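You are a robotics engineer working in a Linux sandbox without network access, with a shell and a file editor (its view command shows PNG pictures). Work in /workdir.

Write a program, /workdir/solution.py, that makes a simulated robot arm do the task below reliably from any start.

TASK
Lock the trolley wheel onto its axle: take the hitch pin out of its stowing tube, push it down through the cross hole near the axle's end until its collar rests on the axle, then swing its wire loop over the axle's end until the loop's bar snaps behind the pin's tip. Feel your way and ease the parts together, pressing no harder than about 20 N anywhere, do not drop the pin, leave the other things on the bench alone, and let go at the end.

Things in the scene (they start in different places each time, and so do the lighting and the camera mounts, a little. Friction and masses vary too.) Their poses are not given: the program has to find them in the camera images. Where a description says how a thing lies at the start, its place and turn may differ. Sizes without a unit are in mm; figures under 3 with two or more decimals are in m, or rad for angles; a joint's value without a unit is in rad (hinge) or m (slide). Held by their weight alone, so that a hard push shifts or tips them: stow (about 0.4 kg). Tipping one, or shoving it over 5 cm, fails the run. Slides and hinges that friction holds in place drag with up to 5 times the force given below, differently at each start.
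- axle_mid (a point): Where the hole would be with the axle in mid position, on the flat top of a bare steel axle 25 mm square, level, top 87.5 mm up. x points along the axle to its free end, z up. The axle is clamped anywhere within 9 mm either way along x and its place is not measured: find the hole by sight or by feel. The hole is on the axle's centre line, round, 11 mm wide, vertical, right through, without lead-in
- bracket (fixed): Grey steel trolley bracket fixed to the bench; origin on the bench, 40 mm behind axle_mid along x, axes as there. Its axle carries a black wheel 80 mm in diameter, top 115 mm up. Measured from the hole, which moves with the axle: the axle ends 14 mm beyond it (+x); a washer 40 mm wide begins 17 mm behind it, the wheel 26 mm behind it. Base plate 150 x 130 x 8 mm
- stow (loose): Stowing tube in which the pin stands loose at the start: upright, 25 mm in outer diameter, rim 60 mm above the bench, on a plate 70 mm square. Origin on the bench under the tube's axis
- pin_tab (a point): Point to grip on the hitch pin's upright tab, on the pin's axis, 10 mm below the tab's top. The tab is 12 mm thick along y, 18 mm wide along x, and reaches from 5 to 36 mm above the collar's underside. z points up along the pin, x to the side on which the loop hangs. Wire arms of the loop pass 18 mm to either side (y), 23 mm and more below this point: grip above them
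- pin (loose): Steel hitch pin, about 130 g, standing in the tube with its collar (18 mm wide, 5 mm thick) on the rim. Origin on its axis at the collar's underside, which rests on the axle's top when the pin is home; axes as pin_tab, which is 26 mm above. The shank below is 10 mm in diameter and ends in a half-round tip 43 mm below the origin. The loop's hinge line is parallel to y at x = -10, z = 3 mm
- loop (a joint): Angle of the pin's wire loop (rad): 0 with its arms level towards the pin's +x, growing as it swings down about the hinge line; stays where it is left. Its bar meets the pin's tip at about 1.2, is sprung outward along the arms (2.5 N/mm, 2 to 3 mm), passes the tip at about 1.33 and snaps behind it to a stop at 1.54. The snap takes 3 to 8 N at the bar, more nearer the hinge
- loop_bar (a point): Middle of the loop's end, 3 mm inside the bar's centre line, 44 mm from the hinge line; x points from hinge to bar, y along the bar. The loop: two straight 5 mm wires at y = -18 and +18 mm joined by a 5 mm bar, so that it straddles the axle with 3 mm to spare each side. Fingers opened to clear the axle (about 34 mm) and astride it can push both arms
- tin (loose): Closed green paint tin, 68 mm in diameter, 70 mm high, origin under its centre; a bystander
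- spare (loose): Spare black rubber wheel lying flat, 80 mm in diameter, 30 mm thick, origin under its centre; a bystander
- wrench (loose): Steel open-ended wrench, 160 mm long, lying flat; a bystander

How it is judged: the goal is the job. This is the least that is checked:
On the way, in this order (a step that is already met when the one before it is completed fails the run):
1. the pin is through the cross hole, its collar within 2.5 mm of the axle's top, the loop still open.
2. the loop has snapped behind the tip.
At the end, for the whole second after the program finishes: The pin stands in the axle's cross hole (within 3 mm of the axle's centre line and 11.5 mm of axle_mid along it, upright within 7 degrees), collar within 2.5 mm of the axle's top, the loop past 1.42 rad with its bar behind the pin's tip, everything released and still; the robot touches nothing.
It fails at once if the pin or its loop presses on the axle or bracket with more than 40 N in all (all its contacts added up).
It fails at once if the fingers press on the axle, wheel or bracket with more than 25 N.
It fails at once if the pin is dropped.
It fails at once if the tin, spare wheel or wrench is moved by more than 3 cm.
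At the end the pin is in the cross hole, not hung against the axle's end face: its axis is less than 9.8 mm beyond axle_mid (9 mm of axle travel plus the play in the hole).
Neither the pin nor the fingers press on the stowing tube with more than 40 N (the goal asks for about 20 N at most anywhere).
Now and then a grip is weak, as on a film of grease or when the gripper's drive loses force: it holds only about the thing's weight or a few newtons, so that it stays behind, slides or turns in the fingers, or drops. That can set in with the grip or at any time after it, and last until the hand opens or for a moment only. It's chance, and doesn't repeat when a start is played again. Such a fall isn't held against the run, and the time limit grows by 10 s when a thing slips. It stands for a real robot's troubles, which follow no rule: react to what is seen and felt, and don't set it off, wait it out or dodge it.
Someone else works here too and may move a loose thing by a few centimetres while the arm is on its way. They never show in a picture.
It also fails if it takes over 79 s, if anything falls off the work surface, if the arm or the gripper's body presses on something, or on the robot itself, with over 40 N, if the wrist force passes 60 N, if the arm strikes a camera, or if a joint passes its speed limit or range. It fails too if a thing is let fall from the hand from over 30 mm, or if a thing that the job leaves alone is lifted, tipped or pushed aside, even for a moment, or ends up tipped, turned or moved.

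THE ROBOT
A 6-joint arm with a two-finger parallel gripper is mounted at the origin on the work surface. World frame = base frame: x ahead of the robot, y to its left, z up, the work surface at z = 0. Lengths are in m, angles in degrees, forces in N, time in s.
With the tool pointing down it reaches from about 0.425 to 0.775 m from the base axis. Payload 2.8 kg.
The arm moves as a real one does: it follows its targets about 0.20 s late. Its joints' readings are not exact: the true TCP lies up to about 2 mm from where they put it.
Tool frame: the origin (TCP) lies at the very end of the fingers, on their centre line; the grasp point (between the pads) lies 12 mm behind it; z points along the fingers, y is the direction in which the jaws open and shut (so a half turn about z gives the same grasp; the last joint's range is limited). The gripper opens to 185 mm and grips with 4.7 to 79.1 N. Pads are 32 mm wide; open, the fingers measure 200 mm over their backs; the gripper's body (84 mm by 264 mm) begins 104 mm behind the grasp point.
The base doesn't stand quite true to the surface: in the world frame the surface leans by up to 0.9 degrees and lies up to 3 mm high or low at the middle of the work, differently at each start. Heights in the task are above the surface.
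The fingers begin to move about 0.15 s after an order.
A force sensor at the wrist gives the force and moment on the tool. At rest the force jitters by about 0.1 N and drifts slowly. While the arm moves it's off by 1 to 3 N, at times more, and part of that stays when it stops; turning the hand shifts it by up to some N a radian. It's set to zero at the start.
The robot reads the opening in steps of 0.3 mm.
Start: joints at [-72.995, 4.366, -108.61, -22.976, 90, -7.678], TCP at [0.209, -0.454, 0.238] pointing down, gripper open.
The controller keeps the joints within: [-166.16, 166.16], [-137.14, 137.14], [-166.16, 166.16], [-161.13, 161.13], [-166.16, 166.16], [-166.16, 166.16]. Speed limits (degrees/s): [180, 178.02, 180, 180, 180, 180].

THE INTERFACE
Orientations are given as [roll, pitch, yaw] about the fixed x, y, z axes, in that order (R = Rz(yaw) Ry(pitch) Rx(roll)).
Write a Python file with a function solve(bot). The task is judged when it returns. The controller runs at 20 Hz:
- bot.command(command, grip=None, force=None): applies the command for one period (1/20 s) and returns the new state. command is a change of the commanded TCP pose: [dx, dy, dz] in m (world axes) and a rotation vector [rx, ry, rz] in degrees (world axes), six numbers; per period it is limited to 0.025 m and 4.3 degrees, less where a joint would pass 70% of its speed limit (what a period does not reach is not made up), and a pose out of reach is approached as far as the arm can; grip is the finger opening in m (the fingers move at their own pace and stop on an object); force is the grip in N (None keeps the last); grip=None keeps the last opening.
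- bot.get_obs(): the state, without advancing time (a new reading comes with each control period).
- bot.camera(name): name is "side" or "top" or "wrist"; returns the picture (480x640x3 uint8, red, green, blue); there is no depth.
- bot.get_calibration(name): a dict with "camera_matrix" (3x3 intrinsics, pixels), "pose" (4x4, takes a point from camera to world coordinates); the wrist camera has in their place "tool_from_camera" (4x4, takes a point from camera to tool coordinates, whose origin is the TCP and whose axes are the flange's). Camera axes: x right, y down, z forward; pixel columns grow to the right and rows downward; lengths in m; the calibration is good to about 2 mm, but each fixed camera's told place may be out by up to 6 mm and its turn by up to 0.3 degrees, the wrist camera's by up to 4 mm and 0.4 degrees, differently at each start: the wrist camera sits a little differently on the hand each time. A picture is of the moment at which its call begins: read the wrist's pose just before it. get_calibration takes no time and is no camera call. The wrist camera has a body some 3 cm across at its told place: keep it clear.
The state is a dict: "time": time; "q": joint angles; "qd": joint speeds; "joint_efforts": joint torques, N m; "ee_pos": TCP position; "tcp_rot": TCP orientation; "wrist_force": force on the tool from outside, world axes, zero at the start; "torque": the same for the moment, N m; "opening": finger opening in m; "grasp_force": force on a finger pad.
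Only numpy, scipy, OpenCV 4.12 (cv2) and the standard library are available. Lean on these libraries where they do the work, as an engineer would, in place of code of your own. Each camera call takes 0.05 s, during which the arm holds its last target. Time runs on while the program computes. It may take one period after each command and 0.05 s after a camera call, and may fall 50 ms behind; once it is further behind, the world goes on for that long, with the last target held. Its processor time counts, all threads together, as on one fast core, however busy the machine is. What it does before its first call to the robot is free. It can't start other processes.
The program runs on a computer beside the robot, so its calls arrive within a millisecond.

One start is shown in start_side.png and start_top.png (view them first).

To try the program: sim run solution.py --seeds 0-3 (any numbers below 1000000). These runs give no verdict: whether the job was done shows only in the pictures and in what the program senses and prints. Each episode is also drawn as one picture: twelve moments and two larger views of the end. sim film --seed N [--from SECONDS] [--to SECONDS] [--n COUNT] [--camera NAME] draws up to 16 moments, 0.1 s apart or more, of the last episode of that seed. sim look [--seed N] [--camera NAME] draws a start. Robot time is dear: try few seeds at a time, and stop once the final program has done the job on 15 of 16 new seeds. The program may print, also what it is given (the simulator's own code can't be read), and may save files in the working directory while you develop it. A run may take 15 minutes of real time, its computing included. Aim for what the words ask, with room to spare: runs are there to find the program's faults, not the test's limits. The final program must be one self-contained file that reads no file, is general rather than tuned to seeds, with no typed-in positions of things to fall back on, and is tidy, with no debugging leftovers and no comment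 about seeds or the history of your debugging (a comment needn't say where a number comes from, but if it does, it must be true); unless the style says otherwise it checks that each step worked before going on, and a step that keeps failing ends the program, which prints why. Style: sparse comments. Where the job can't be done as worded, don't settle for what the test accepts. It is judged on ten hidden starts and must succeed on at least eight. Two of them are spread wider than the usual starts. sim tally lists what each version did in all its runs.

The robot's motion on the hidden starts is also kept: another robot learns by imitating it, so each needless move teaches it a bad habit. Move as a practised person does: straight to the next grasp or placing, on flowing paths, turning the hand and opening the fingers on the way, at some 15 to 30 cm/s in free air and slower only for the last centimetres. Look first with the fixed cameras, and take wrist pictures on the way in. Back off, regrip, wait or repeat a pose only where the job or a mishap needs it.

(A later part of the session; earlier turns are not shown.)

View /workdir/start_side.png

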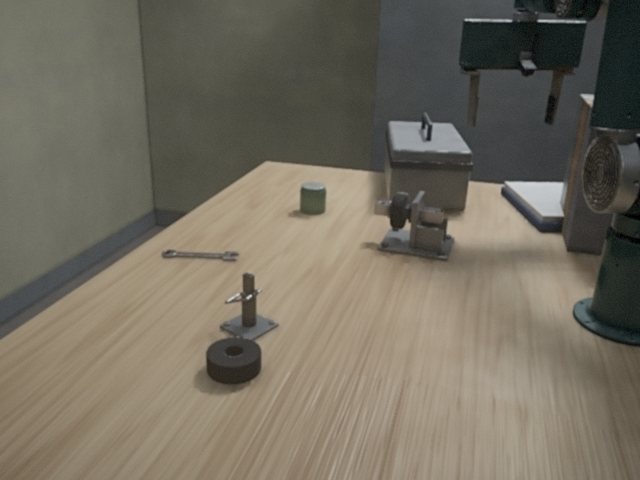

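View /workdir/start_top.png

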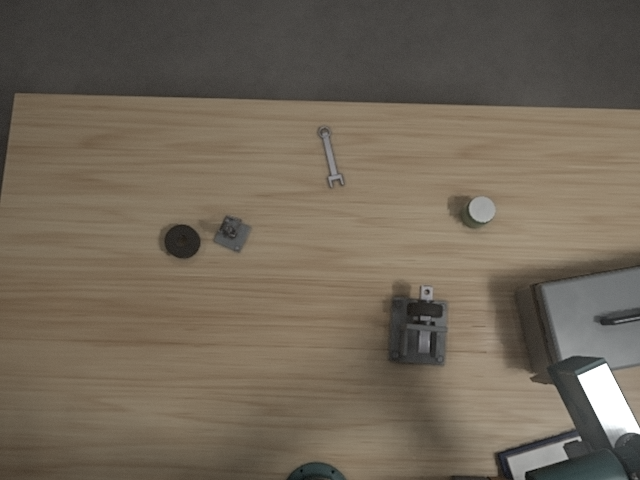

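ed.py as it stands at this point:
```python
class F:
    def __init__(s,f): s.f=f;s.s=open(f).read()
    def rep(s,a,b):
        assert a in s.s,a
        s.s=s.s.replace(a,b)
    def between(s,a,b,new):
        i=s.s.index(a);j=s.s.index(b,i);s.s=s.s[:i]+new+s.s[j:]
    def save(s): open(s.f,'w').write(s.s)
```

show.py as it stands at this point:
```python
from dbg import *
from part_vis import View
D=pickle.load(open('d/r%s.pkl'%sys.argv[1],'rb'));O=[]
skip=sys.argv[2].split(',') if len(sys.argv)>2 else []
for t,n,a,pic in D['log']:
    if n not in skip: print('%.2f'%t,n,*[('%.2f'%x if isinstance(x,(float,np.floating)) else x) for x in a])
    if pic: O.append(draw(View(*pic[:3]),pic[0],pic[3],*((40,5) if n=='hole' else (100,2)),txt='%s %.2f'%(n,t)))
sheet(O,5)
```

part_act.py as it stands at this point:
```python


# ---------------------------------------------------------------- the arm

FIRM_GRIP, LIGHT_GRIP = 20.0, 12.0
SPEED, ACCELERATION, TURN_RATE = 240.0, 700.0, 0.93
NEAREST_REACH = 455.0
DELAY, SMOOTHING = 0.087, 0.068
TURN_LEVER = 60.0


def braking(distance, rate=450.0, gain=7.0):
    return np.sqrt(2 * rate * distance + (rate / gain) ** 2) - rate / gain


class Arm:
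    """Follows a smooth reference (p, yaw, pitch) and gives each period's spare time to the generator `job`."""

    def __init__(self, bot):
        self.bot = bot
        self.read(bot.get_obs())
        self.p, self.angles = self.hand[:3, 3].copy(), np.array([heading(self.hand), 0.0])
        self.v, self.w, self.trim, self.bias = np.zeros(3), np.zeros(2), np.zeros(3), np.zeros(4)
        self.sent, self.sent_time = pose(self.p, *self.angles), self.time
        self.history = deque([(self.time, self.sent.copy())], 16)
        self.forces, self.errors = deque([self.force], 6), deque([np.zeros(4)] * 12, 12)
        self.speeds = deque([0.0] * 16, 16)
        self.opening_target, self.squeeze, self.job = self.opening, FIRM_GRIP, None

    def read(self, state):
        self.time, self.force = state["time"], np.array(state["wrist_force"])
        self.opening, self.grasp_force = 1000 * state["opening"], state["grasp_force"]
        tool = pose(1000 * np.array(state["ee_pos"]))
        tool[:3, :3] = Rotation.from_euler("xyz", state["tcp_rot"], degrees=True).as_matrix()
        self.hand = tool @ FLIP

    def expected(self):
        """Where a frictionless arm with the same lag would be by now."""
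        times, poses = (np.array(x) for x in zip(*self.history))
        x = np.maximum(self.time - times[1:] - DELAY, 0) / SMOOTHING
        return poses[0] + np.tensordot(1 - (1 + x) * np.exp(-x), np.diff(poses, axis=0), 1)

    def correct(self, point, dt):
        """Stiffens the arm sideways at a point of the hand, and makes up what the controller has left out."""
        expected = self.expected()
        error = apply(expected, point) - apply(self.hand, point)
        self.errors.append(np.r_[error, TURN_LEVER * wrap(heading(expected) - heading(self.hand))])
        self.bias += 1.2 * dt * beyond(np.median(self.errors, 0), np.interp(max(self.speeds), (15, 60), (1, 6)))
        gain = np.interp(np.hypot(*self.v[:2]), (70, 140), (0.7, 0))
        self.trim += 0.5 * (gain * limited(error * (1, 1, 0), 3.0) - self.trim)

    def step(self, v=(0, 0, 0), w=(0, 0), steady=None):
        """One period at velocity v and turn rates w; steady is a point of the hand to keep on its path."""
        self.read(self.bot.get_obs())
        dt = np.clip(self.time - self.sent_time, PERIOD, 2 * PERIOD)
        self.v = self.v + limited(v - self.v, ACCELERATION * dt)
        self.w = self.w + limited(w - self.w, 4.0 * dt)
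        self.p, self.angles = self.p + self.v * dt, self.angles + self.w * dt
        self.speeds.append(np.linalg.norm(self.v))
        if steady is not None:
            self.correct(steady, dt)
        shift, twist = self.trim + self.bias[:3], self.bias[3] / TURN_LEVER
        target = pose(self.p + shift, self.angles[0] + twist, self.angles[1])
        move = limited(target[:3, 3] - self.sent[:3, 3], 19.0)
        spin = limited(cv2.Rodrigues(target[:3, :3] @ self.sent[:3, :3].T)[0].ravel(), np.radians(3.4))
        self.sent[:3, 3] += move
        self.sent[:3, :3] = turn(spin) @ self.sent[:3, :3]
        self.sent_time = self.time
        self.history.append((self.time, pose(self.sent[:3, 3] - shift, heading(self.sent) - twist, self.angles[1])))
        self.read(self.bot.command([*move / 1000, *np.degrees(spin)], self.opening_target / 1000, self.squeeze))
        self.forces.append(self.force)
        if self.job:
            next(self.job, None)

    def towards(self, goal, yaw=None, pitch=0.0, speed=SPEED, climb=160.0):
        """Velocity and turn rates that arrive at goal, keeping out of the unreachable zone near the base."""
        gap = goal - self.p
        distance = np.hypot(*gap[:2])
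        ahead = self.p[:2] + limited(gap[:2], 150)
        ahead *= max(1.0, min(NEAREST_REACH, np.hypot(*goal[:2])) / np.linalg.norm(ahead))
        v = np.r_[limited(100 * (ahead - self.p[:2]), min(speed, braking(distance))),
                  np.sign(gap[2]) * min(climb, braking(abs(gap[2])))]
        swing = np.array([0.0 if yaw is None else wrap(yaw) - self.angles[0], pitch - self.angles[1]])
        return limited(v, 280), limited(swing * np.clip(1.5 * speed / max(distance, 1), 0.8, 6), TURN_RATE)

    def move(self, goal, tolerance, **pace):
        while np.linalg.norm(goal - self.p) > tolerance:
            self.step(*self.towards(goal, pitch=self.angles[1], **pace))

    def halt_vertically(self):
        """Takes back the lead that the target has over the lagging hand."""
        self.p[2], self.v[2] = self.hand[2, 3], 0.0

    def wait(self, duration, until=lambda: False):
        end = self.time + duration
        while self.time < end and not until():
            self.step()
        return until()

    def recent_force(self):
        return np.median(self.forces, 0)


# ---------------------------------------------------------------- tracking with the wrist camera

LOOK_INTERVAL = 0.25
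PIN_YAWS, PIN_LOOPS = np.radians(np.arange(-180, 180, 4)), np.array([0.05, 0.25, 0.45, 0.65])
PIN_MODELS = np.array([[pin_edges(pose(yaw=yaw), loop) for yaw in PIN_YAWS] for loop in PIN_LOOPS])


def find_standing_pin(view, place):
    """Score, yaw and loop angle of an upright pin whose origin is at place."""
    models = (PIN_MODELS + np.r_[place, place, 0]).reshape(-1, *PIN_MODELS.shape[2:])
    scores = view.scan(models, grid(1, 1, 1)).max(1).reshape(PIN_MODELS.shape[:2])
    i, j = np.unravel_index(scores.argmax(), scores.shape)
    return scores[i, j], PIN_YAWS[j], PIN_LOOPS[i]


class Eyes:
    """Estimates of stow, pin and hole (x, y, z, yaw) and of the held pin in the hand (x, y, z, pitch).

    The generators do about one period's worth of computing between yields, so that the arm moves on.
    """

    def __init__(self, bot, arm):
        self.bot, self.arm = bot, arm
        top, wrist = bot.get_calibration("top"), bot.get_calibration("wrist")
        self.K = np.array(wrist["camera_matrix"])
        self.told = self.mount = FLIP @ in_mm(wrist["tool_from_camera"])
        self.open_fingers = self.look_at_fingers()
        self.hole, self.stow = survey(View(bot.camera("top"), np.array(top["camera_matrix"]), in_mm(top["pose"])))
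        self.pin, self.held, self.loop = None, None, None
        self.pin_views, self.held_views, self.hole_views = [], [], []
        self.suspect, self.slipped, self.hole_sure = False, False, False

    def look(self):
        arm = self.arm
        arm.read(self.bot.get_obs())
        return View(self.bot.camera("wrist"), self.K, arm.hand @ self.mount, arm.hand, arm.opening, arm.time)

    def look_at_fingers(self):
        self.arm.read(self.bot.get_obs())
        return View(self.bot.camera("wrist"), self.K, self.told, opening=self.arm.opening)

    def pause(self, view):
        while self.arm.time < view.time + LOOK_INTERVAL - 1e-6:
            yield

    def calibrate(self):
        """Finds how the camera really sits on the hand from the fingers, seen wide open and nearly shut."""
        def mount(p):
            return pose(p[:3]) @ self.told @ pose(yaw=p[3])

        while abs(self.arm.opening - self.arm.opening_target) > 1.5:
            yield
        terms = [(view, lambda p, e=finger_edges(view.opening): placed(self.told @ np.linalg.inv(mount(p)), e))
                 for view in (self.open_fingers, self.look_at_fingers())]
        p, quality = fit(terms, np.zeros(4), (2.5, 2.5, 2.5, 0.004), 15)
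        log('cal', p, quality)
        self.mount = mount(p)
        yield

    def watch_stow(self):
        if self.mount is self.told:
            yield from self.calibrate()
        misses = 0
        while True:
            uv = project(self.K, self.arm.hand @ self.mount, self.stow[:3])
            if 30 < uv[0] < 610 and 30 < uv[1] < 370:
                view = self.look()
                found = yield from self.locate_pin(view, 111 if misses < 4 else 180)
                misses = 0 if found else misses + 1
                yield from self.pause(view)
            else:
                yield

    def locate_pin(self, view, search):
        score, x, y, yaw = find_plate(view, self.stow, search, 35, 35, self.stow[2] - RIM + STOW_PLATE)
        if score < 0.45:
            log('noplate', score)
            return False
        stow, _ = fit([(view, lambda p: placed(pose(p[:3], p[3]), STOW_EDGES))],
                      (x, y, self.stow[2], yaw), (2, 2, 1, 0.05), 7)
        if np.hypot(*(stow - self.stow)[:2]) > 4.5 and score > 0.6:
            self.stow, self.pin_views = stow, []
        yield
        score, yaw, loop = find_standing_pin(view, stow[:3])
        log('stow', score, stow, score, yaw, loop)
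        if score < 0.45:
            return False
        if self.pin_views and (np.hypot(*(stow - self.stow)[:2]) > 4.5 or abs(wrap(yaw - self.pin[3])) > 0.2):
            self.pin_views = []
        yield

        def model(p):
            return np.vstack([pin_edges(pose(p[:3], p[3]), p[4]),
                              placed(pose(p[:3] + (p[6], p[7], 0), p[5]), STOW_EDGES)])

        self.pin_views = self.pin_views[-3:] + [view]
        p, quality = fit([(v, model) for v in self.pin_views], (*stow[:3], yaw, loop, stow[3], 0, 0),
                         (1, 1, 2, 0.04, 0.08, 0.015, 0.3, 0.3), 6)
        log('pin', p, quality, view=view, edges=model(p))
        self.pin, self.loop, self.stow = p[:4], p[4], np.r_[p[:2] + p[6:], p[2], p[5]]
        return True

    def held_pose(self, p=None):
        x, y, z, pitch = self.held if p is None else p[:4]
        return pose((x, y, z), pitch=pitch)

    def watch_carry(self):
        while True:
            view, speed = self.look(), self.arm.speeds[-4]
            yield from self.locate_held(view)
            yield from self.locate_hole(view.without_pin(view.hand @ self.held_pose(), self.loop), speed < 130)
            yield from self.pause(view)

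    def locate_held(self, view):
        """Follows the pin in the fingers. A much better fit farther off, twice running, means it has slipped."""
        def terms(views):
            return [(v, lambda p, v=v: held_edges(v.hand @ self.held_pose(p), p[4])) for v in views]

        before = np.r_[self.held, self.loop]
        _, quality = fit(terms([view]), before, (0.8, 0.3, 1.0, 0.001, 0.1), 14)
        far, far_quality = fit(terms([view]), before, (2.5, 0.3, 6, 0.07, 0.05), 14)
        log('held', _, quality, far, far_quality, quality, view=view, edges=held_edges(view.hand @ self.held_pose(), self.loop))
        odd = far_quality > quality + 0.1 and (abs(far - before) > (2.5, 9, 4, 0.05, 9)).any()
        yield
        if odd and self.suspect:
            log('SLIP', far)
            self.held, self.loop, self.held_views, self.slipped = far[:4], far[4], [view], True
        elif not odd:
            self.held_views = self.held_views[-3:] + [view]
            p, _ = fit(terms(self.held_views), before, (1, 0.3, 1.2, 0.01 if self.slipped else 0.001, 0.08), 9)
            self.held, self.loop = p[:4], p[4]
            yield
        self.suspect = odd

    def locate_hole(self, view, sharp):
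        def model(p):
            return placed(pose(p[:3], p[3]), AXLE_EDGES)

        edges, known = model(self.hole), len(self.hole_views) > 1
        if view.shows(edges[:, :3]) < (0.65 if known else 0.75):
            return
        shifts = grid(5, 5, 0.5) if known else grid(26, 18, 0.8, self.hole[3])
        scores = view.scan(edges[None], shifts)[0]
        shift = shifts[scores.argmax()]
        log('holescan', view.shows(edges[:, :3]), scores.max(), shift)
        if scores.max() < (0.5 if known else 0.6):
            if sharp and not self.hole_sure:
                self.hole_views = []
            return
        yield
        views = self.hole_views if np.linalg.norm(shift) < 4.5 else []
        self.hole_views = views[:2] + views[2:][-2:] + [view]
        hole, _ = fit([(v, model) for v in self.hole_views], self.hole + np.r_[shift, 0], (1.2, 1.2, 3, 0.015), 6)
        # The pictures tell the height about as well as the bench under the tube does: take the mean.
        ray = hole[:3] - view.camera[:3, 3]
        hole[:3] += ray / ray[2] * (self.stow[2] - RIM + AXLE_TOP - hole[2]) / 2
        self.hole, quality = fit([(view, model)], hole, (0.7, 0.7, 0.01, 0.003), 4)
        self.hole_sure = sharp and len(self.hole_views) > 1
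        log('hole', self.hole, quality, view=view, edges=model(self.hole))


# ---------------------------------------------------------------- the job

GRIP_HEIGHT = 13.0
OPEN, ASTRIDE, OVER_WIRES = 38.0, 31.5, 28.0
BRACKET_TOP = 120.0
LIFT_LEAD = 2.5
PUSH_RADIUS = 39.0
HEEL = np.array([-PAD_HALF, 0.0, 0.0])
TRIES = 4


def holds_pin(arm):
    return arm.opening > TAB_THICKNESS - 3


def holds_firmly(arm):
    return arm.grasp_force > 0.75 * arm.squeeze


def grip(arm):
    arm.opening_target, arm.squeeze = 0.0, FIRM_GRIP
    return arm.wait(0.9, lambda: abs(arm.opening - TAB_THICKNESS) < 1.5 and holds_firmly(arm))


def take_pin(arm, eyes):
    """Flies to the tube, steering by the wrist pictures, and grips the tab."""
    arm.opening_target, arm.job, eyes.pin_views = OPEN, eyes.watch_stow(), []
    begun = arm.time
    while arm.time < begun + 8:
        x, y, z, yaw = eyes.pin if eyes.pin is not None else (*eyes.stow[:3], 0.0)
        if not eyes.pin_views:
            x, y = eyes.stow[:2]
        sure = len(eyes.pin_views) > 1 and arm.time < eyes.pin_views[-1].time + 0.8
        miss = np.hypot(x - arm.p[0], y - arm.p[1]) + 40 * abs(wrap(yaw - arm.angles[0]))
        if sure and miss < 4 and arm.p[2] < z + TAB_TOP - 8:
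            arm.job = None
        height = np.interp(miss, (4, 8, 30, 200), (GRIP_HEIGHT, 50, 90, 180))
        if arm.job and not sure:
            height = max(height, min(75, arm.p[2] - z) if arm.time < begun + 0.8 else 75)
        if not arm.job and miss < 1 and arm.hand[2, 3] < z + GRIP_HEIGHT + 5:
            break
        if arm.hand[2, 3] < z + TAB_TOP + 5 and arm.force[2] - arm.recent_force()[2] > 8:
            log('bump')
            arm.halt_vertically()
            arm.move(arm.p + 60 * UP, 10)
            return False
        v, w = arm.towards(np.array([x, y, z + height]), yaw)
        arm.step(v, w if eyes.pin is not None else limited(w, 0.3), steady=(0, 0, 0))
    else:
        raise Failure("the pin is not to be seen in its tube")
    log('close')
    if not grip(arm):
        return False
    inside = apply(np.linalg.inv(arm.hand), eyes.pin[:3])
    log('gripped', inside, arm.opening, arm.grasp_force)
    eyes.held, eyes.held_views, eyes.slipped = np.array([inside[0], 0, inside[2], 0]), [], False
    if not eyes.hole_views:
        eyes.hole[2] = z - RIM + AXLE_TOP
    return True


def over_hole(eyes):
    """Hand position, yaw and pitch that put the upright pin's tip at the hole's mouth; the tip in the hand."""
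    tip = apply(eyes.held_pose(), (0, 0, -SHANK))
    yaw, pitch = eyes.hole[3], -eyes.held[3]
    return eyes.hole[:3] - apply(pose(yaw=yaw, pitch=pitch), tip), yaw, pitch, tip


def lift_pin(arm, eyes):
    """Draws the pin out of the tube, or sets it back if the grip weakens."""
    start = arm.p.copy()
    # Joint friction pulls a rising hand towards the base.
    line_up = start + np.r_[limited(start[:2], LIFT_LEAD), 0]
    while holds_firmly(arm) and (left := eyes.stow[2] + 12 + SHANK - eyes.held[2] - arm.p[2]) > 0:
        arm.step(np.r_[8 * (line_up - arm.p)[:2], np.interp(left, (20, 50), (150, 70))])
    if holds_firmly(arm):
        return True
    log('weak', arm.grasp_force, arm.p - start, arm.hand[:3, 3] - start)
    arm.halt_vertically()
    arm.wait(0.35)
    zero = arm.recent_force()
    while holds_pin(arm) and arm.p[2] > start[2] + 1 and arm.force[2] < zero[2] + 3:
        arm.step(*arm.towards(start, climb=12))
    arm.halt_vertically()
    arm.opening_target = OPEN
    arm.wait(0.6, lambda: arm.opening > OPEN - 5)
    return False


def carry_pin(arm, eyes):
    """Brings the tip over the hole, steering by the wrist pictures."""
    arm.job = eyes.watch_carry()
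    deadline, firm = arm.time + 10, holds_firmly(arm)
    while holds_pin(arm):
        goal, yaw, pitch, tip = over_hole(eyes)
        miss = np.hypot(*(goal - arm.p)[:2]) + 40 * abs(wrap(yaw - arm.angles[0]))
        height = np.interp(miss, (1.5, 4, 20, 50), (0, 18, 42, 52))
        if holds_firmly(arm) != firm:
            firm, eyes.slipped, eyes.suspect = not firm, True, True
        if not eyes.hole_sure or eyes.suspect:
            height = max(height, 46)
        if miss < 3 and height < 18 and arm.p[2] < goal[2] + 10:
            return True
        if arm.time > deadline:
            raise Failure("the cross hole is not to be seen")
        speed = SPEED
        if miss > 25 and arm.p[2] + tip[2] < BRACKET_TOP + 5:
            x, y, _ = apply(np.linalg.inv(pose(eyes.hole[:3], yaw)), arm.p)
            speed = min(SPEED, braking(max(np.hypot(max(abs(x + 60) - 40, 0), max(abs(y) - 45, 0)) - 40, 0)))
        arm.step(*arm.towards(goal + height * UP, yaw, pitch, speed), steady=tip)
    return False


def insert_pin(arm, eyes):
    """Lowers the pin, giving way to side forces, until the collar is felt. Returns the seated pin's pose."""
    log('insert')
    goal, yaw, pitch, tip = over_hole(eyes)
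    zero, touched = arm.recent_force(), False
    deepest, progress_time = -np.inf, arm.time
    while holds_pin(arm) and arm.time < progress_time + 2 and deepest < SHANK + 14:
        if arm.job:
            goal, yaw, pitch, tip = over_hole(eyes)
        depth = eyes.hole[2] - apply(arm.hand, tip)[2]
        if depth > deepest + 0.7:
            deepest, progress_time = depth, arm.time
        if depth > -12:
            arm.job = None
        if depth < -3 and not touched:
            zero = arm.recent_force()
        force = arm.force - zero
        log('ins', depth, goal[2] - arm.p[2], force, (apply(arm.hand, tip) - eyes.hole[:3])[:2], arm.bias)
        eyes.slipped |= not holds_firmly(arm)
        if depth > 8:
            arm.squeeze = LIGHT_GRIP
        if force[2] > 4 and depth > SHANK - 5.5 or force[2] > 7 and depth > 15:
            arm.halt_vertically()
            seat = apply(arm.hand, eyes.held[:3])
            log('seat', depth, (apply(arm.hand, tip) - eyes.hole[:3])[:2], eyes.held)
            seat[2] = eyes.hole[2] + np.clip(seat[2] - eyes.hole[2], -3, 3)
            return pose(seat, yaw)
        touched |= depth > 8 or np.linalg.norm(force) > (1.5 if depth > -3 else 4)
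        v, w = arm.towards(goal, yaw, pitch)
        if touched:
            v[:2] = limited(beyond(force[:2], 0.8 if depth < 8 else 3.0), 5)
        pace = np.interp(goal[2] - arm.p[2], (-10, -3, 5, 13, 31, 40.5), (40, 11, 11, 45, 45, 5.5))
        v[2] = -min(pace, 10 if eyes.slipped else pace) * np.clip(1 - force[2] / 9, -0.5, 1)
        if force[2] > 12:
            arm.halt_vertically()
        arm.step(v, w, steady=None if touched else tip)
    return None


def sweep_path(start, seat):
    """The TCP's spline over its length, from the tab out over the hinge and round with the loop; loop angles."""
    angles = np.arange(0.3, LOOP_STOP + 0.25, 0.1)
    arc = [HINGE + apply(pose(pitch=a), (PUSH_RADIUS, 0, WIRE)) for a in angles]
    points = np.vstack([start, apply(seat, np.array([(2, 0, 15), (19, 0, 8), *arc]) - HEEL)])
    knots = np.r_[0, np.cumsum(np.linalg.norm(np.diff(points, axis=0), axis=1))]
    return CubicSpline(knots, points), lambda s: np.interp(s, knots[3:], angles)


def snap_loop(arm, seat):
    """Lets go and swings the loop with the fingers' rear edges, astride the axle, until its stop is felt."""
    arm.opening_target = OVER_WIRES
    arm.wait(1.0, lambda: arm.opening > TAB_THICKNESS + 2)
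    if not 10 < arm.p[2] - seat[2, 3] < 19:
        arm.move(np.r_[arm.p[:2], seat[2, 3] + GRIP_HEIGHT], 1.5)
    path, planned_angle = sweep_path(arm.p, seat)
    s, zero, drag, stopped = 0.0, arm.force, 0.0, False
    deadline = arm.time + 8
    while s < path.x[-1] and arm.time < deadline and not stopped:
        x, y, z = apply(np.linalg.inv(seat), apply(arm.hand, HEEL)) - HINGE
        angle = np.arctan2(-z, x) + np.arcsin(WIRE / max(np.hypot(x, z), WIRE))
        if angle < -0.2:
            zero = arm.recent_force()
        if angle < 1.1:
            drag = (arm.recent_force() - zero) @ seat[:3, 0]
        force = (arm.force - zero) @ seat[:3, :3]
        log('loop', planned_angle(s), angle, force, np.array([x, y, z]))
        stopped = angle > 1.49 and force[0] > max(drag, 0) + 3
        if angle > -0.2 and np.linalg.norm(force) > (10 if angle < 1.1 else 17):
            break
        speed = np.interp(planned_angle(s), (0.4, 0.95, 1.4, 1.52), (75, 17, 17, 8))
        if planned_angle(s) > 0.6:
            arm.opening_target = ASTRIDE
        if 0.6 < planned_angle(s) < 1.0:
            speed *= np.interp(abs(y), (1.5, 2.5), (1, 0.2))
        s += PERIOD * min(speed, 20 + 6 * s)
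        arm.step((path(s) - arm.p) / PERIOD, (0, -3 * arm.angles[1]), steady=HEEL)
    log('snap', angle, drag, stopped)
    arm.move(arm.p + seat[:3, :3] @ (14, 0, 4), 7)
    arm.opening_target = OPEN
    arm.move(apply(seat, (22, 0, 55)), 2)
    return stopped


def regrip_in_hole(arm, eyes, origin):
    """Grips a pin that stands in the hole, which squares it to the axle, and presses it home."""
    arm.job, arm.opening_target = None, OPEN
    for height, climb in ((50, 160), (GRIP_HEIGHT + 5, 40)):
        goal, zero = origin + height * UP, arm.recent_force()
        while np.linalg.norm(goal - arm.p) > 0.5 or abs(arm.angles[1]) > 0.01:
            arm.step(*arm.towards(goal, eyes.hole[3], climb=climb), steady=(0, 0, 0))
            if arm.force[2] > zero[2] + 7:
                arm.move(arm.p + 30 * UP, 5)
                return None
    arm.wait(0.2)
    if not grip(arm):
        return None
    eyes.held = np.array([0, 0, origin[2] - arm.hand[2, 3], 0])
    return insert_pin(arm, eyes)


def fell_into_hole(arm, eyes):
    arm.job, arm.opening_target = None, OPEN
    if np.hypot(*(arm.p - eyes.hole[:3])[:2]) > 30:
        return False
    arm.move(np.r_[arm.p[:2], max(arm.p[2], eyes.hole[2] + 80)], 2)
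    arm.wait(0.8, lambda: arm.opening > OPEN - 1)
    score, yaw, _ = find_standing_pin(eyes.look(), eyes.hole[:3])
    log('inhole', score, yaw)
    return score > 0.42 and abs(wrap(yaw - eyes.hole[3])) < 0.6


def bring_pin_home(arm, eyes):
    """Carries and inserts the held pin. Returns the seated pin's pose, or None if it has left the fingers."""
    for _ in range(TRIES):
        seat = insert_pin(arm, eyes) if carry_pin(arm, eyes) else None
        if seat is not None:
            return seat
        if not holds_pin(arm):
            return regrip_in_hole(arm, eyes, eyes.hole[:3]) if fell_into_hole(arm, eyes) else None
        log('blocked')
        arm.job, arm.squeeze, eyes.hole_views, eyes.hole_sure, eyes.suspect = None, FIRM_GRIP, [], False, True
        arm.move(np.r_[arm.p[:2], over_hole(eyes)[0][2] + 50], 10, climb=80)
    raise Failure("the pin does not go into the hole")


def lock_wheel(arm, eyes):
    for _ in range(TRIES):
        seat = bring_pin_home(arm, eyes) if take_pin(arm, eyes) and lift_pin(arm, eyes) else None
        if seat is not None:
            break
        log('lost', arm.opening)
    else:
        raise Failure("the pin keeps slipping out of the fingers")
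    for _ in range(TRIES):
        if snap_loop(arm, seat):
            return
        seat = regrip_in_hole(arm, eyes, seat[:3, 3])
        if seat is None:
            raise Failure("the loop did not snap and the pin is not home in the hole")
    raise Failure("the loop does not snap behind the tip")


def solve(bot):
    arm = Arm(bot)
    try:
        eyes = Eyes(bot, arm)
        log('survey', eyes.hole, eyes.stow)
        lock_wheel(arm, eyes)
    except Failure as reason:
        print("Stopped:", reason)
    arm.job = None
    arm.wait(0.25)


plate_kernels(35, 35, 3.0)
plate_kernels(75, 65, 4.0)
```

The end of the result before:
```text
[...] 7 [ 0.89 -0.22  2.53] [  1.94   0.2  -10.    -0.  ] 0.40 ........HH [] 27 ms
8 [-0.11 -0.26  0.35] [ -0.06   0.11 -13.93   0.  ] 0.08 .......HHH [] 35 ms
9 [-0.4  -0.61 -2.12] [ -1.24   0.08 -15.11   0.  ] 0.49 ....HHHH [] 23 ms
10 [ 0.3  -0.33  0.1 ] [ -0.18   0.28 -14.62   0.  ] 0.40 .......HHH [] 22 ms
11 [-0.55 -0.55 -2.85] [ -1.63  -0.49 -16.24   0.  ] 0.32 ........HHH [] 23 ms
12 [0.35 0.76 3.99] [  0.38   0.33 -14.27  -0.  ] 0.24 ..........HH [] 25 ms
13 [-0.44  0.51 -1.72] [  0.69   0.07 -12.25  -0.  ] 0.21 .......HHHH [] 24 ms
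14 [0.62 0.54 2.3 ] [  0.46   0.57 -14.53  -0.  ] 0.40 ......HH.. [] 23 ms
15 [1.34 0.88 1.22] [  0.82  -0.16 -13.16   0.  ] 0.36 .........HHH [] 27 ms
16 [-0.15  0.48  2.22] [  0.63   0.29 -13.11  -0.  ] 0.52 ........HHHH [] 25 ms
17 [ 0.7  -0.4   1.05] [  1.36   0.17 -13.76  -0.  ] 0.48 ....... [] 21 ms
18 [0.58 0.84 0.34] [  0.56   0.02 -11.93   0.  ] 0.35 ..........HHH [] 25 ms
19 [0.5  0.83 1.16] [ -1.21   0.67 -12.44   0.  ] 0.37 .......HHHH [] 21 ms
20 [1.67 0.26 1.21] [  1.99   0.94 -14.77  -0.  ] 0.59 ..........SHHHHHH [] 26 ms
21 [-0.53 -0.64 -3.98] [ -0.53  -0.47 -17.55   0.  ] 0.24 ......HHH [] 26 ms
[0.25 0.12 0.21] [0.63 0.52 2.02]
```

```bash
cd /workdir; cp part_act.py keep.py; R="4 5 6 7 8 9 10 11 12 13 14 15 16 17 18 19 21"
for sp in "0.01, 0.01, 0.01" "1, 0.3, 0.01" "1, 0.01, 0.01" "0.5, 0.01, 0.3"; do sed "s/before, (1, 0.3, 1.2, 0.01 if/before, ($sp, 0.01 if/" keep.py > part_act.py; echo $sp; python3 replay.py $R | awk '{printf "%s ", substr($0,1,24)} END {print ""; print $0}'; done; cp keep.py part_act.py
```

```text
0.01, 0.01, 0.01
4 [-0.32 -0.15  0.  ] [  5 [-0.04 -0.09 -1.77] [  6 [ 0.62 -0.33 -2.84] [  7 [-1.3  -0.3  -2.08] [  8 [ 0.03 -0.37 -0.54] [  9 [ 0.57 -0.63 -1.77] [  10 [ 1.06 -0.59  0.14] [ 11 [-0.18  0.03 -1.27] [ 12 [0.11 0.46 3.61] [  0 13 [-0.56  0.59 -3.93] [ 14 [0.56 0.38 1.3 ] [  0 15 [ 1.02  1.   -0.2 ] [ 16 [ 0.17 -0.06 -0.5 ] [ 17 [ 0.36 -0.56  0.13] [ 18 [0.89 0.85 0.89] [  0 19 [0.93 0.16 1.31] [ -0 21 [ 0.42 -0.2   0.45] [ [ 0.26  0.01 -0.42] [0.6 
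[ 0.26  0.01 -0.42] [0.61 0.48 1.73]
1, 0.3, 0.01
4 [-0.27  0.17  0.  ] [  5 [-0.23  0.05 -1.77] [  6 [-0.51 -0.21 -2.65] [  7 [-0.03 -0.18 -2.09] [  8 [-0.23 -0.22 -0.55] [  9 [-0.22 -0.61 -1.68] [  10 [ 0.21 -0.31  0.16] [ 11 [ 0.12 -0.55 -1.27] [ 12 [0.11 0.77 3.62] [  0 13 [-0.93  0.43 -3.8 ] [ 14 [0.61 0.55 2.04] [  0 15 [ 0.99  0.84 -0.2 ] [ 16 [-0.59  0.4   0.77] [ 17 [ 0.5  -0.45  0.13] [ 18 [0.74 0.95 0.96] [  0 19 [0.56 0.83 1.27] [ -1 21 [ 0.53 -0.58  0.34] [ [ 0.08  0.11 -0.28] [0.5 
[ 0.08  0.11 -0.28] [0.51 0.53 1.77]
1, 0.01, 0.01
4 [-0.89 -0.17  0.01] [  5 [-0.2  -0.08 -1.77] [  6 [-0.25 -0.32 -2.71] [  7 [ 0.09 -0.4  -2.2 ] [  8 [-0.25 -0.37 -0.55] [  9 [-0.28 -0.65 -1.63] [  10 [ 0.31 -0.58  0.12] [ 11 [ 0.37 -0.07 -1.27] [ 12 [0.19 0.45 3.61] [  0 13 [-0.96  0.46 -4.11] [ 14 [0.54 0.39 1.31] [  0 15 [ 0.96  0.99 -0.2 ] [ 16 [-0.49  0.19  0.53] [ 17 [ 0.49 -0.56  0.13] [ 18 [0.93 0.85 0.89] [  0 19 [1.11 0.16 1.32] [ -0 21 [ 0.34 -0.2   0.45] [ [ 0.12  0.01 -0.36] [0.5 
[ 0.12  0.01 -0.36] [0.59 0.48 1.76]
0.5, 0.01, 0.3
4 [-1.13 -0.16 -0.81] [  5 [-0.42 -0.08 -2.45] [  6 [-0.22 -0.31 -2.83] [  7 [ 0.08 -0.4  -2.46] [  8 [-0.21 -0.37 -0.13] [  9 [-0.29 -0.65 -1.72] [  10 [ 0.12 -0.57 -0.59] [ 11 [ 0.45 -0.07 -1.03] [ 12 [0.11 0.46 3.2 ] [  0 13 [-0.81  0.45 -3.49] [ 14 [0.35 0.39 0.86] [  0 15 [1.18 1.   0.7 ] [  0 16 [-0.46  0.19  0.77] [ 17 [ 0.42 -0.56 -0.18] [ 18 [1.01 0.85 1.12] [  0 19 [0.87 0.17 1.01] [ -0 21 [ 0.43 -0.2   0.4 ] [ [ 0.09  0.01 -0.45] [0.6 
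[ 0.09  0.01 -0.45] [0.61 0.48 1.69]
```

```bash
cd /workdir; python3 - <<'E'
from ed import F
f=F('part_act.py')
f.rep("""            p, _ = fit(terms(self.held_views), before, (1, 0.3, 1.2, 0.01 if self.slipped else 0.001, 0.08), 9)
""","""            spread = (1, 0.3, 1, 0.01, 0.05) if self.slipped else (1, 0.3, 0.01, 0.001, 0.08)
            p, _ = fit(terms(self.held_views), before, spread, 9)
""");f.save()
E
cat part_vis.py part_act.py part_log.py > dev.py; sim run dev.py --seeds 15-18 | grep -v drawn
```

```text
seed 15: ran (17.22 s, 0.07 s of it while the program computed)
  peaks (forces smoothed over 0.04 s; joint_speed as a share of its limit): {'wrist_N': 7.9, 'joint_speed': 0.29}
  printed:
    record 24
    0.00 survey [472.25  90.75  87.5   -0.45] [ 600. -222.   60.    0.]
    3.22 pin [ 600.65 -227.13   55.96    0.      0.51   -0.06   -0.32    0.22] 0.49
    4.02 gripped [ -0.35   0.36 -14.88] 11.86 19.98
    7.37 hole [466.32  89.32  87.38  -0.45] 0.75
    8.32 ins 0.23 3.26 [-0.09  0.19  0.1 ] [ 0.15 -0.59] [0. 0. 0. 0.]
    10.77 seat 43.52 [ 0.28 -0.11] [ -0.83   0.39 -14.87   0.  ]
    14.47 snap 1.59 0.81 True
    sweep |y| early 1.9 astride 0.4; snap force 4.0 min grasp 12.0
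    min scores {'stow': 0.3, 'holescan': 0.74, 'held': 0.61} slipgain 0.03 views 3
seed 16: ran (20.35 s)
  peaks (forces smoothed over 0.04 s; joint_speed as a share of its limit): {'wrist_N': 11.69, 'joint_speed': 0.22}
  printed:
    record 23
    0.00 survey [ 639.22 -275.61   87.5    -0.18] [423.   186.    60.     0.65]
    3.75 pin [426.03 190.07  60.9    0.26   0.45   0.65  -0.28  -0.32] 0.47
    4.70 gripped [ -0.     0.27 -14.61] 11.86 19.98
    6.20 SLIP [ 1.28 -0.16 -8.91  0.02  0.47]
    8.80 hole [ 652.42 -270.81   90.25   -0.16] 0.50
    9.85 ins 0.10 2.91 [2.45 1.26 0.5 ] [ 0.37 -0.32] [0. 0. 0. 0.]
    13.70 seat 37.10 [1.96 0.39] [ 1.22 -0.03 -9.02  0.02]
    17.60 snap 1.62 1.84 True
    sweep |y| early 2.1 astride 2.0; snap force 5.4 min grasp 12.0
    min scores {'stow': 0.49, 'holescan': 0.83, 'held': 0.54} slipgain 0.12 views 6
seed 17: ran (15.8 s)
  peaks (forces smoothed over 0.04 s; joint_speed as a share of its limit): {'wrist_N': 8.86, 'joint_speed': 0.23}
  printed:
    record 22
    0.00 survey [523.96 150.83  87.5   -0.15] [447.   -24.    60.     0.39]
    2.90 pin [455.94 -33.17  60.53  -0.1    0.46   0.39  -0.07   0.49] 0.67
    3.75 gripped [ -0.19  -0.   -14.65] 11.86 19.95
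    6.35 hole [537.24 143.41  89.38  -0.14] 0.66
    7.35 ins 0.48 3.47 [0.06 0.19 0.3 ] [ 0.02 -0.26] [0. 0. 0. 0.]
    9.45 seat 42.03 [ 0.23 -0.29] [ -0.07   0.01 -14.65   0.  ]
    13.05 snap 1.57 2.28 True
    sweep |y| early 2.0 astride 0.8; snap force 5.7 min grasp 12.0
    min scores {'stow': 0.56, 'holescan': 0.87, 'held': 0.68} slipgain 0.02 views 6
seed 18: ran (17.95 s)
  peaks (forces smoothed over 0.04 s; joint_speed as a share of its limit): {'wrist_N': 10.55, 'joint_speed': 0.31}
  printed:
    record 25
    0.00 survey [635.2  -65.98  87.5   -0.43] [525.   132.    60.     0.26]
    3.70 pin [522.52 130.13  63.33   0.82   0.44   0.33   0.48   0.16] 0.49
    4.70 gripped [ -0.08   0.1  -14.67] 11.86 19.98
    8.05 hole [641.71 -71.41  93.18  -0.41] 0.53
    8.75 ins 0.00 3.00 [0.01 0.13 0.12] [0.06 0.  ] [0. 0. 0. 0.]
    11.35 seat 44.44 [ 0.59 -0.24] [  0.01   0.24 -14.67   0.  ]
    15.20 snap 1.61 1.67 True
    sweep |y| early 2.0 astride 1.3; snap force 5.5 min grasp 12.0
    min scores {'stow': 0.48, 'holescan': 0.5, 'held': 0.43} slipgain 0.05 views 7
4 run
```

```bash
cd /workdir; python3 - <<'E'
from ed import F
f=F('part_act.py')
f.rep("""        return pose((x, y, z), pitch=pitch)""","""        return pose((x, y, z + PIVOT), pitch=pitch) @ pose((0, 0, -PIVOT))""")
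f.rep("LOOK_INTERVAL = 0.25","LOOK_INTERVAL = 0.25\nPIVOT = 25.0")
f.rep("seat = apply(arm.hand, eyes.held[:3])","seat = (arm.hand @ eyes.held_pose())[:3, 3]")
f.rep("(0.8, 0.3, 1.0, 0.001, 0.1), 14)","(0.6, 0.3, 0.01, 0.001, 0.1), 14)")
f.rep("(2.5, 0.3, 6, 0.07, 0.05), 14)","(0.6, 0.3, 7, 0.07, 0.04), 14)")
f.rep("""        odd = far_quality > quality + 0.1 and (abs(far - before) > (2.5, 9, 4, 0.05, 9)).any()
""","""        moved = before[2] - far[2] > 3 or abs(far[3] - before[3]) > 0.04 or self.slipped
        odd = moved and far_quality > quality + 0.13
""");f.save()
E
python3 replay.py 4 5 6 7 8 9 10 11 12 13 14 15 16 17 18 19 20 21 22 23 24 25;  python3 show.py 23 | grep loop | awk 'NR%2==0'
```

```text
4 [0.3  0.19 0.  ] [  0.8    0.27 -14.66   0.  ] 0.50 .....HHH [] 32 ms
5 [-0.28  0.03 -1.77] [  0.36   0.13 -14.56   0.  ] 0.40 .......... [] 22 ms
6 [-0.45 -0.2  -2.71] [ -1.14   0.13 -14.55   0.  ] 0.46 .......HHH [] 19 ms
7 [ 0.14 -0.28 -2.09] [  1.05   0.24 -14.64   0.  ] 0.26 ........HH [] 25 ms
8 [-0.23 -0.28 -0.55] [ -0.13   0.09 -14.83   0.  ] 0.08 .......HHH [] 25 ms
9 [-0.31 -0.62 -1.79] [ -1.11   0.08 -14.66   0.  ] 0.49 ....HHHH [] 18 ms
10 [ 0.39 -0.3   0.17] [ -0.02   0.31 -14.55   0.  ] 0.41 .......HHH [] 27 ms
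11 [ 0.08 -0.52 -1.27] [ -0.96  -0.46 -14.66   0.  ] 0.36 ........HHH [] 27 ms
12 [0.24 0.76 3.61] [  0.23   0.32 -14.65  -0.  ] 0.24 ..........HH [] 23 ms
13 [-0.98  0.54 -4.16] [  0.04   0.06 -14.83  -0.  ] 0.16 .......HHHH [] 25 ms
14 [0.58 0.53 2.04] [  0.44   0.56 -14.79   0.  ] 0.40 ......HH.. [] 23 ms
15 [ 0.98  0.87 -0.2 ] [  0.47  -0.16 -14.59   0.  ] 0.34 .........HHH [] 25 ms
16 [-0.53  0.43  0.78] [  0.15   0.23 -14.86  -0.  ] 0.51 ........HHHH [] 28 ms
17 [ 0.5  -0.47  0.13] [  1.12   0.11 -14.67  -0.  ] 0.48 ....... [] 23 ms
18 [0.98 0.86 0.86] [  0.78   0.04 -11.37   0.  ] 0.36 ..........HHH [] 27 ms
19 [0.63 0.83 1.26] [ -1.08   0.67 -12.33   0.  ] 0.38 .......HHHH [] 23 ms
20 [0.41 0.41 0.  ] [ -0.97   0.93 -17.75  -0.04] 0.53 ..........SSHHHHH [(array([ -1.4 ,   0.73, -18.51,  -0.04,   0.52]),)] 28 ms
21 [ 0.58 -0.6   0.35] [  0.71  -0.47 -13.12   0.  ] 0.32 ......HHH [] 24 ms
22 [ 0.18 -0.23  0.97] [ -0.05   0.03 -14.65   0.  ] 0.48 ......HHHH [] 29 ms
23 [0.01 0.7  0.43] [ -0.16  -0.15 -14.61   0.  ] 0.34 ..........HHHHH [] 29 ms
24 [ 0.12 -0.09 -0.56] [ -0.81   0.39 -14.88   0.  ] 0.54 .........HHHH [] 30 ms
25 [-0.35 -0.01 -1.82] [ -0.08   0.23 -14.67   0.  ] 0.48 ........HHHH [] 28 ms
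[ 0.14  0.12 -0.29] [0.48 0.5  1.66]
13.95 loop 0.30 -2.06 [ 2.36  0.38 -8.06] [-7.22  0.38  8.28]
14.05 loop 0.30 -2.22 [-0.06 -0.09 -0.43] [-8.61  1.08  7.23]
14.15 loop 0.30 -2.15 [-0.21 -0.04  0.19] [-8.06  1.39  7.83]
14.25 loop 0.30 -1.62 [0.04 0.13 0.55] [-2.97  0.67 10.54]
14.35 loop 0.30 -1.09 [0.05 0.02 0.64] [ 3.52 -0.08 12.14]
14.45 loop 0.30 -0.73 [ 0.28 -0.09 -0.01] [ 9.92 -0.2  12.22]
14.55 loop 0.30 -0.47 [ 0.33  0.14 -0.2 ] [16.26  0.01 11.04]
14.65 loop 0.30 -0.25 [ 0.12 -0.18  0.46] [22.83  0.19  8.49]
14.75 loop 0.30 -0.06 [0.52 0.26 0.11] [29.38  0.22  4.31]
14.85 loop 0.45 0.12 [ 0.92 -0.22  1.07] [34.26 -0.04 -1.54]
14.95 loop 0.62 0.33 [-0.5   0.18 -1.69] [34.83  0.14 -9.1 ]
15.05 loop 0.74 0.40 [ 0.5  -0.48  0.54] [ 36.51  -0.51 -12.64]
15.15 loop 0.84 0.55 [ 0.3  -0.33  0.9 ] [ 34.31   0.14 -17.91]
15.25 loop 0.91 0.72 [ 0.09 -0.84  0.85] [ 30.74   1.23 -23.73]
15.35 loop 0.95 0.87 [ 0.34 -0.21  0.22] [ 27.47   2.09 -28.61]
15.45 loop 0.98 0.95 [ 0.25 -0.31 -0.01] [ 25.46   1.63 -31.04]
15.55 loop 1.02 0.96 [ 0.42 -0.26  0.6 ] [ 24.88   0.26 -31.01]
15.65 loop 1.06 0.97 [1.16 0.55 0.59] [ 24.32  -0.58 -30.91]
15.75 loop 1.11 1.01 [ 1.83  0.96 -0.71] [ 22.89  -0.49 -31.6 ]
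15.85 loop 1.15 1.06 [ 1.85  0.94 -1.57] [ 21.09  -0.07 -32.53]
15.95 loop 1.19 1.11 [ 2.47  0.86 -1.82] [ 19.44   0.07 -33.36]
16.05 loop 1.24 1.15 [ 2.21  1.67 -1.65] [ 18.04  -0.   -34.08]
16.15 loop 1.28 1.19 [ 2.1   1.39 -1.5 ] [ 16.65  -0.13 -34.79]
16.25 loop 1.32 1.23 [ 1.46  0.75 -1.15] [ 15.21  -0.42 -35.31]
16.35 loop 1.37 1.27 [ 1.54  0.73 -1.12] [ 13.6   -0.5  -35.86]
16.45 loop 1.41 1.32 [ 2.72  0.71 -1.17] [ 11.99  -0.44 -36.35]
16.55 loop 1.45 1.35 [ 5.02  0.33 -2.18] [ 10.68  -0.31 -36.54]
16.65 loop 1.48 1.40 [ 5.15 -0.27 -1.3 ] [  9.07  -0.25 -36.98]
16.75 loop 1.51 1.45 [ 1.81 -0.32 -0.97] [  7.23  -0.32 -37.46]
16.85 loop 1.53 1.49 [ 0.12 -0.46  0.27] [  5.51  -0.42 -38.04]
16.95 loop 1.55 1.51 [ 0.16 -0.4  -0.06] [  4.74  -0.44 -38.07]
17.05 loop 1.57 1.53 [ 0.45 -0.15 -0.01] [  4.23  -0.36 -38.06]
17.15 loop 1.59 1.54 [0.82 0.02 0.07] [  3.63  -0.2  -38.06]
17.25 loop 1.61 1.56 [ 1.04 -0.19 -0.03] [  2.74  -0.15 -38.12]
17.35 loop 1.63 1.59 [ 0.89  0.27 -0.11] [  1.71  -0.18 -38.25]
17.45 loop 1.65 1.61 [ 2.59  0.69 -0.5 ] [  0.88  -0.22 -38.28]
17.55 loop 1.67 1.62 [ 5.36  0.09 -1.53] [  0.52  -0.12 -38.02]
```

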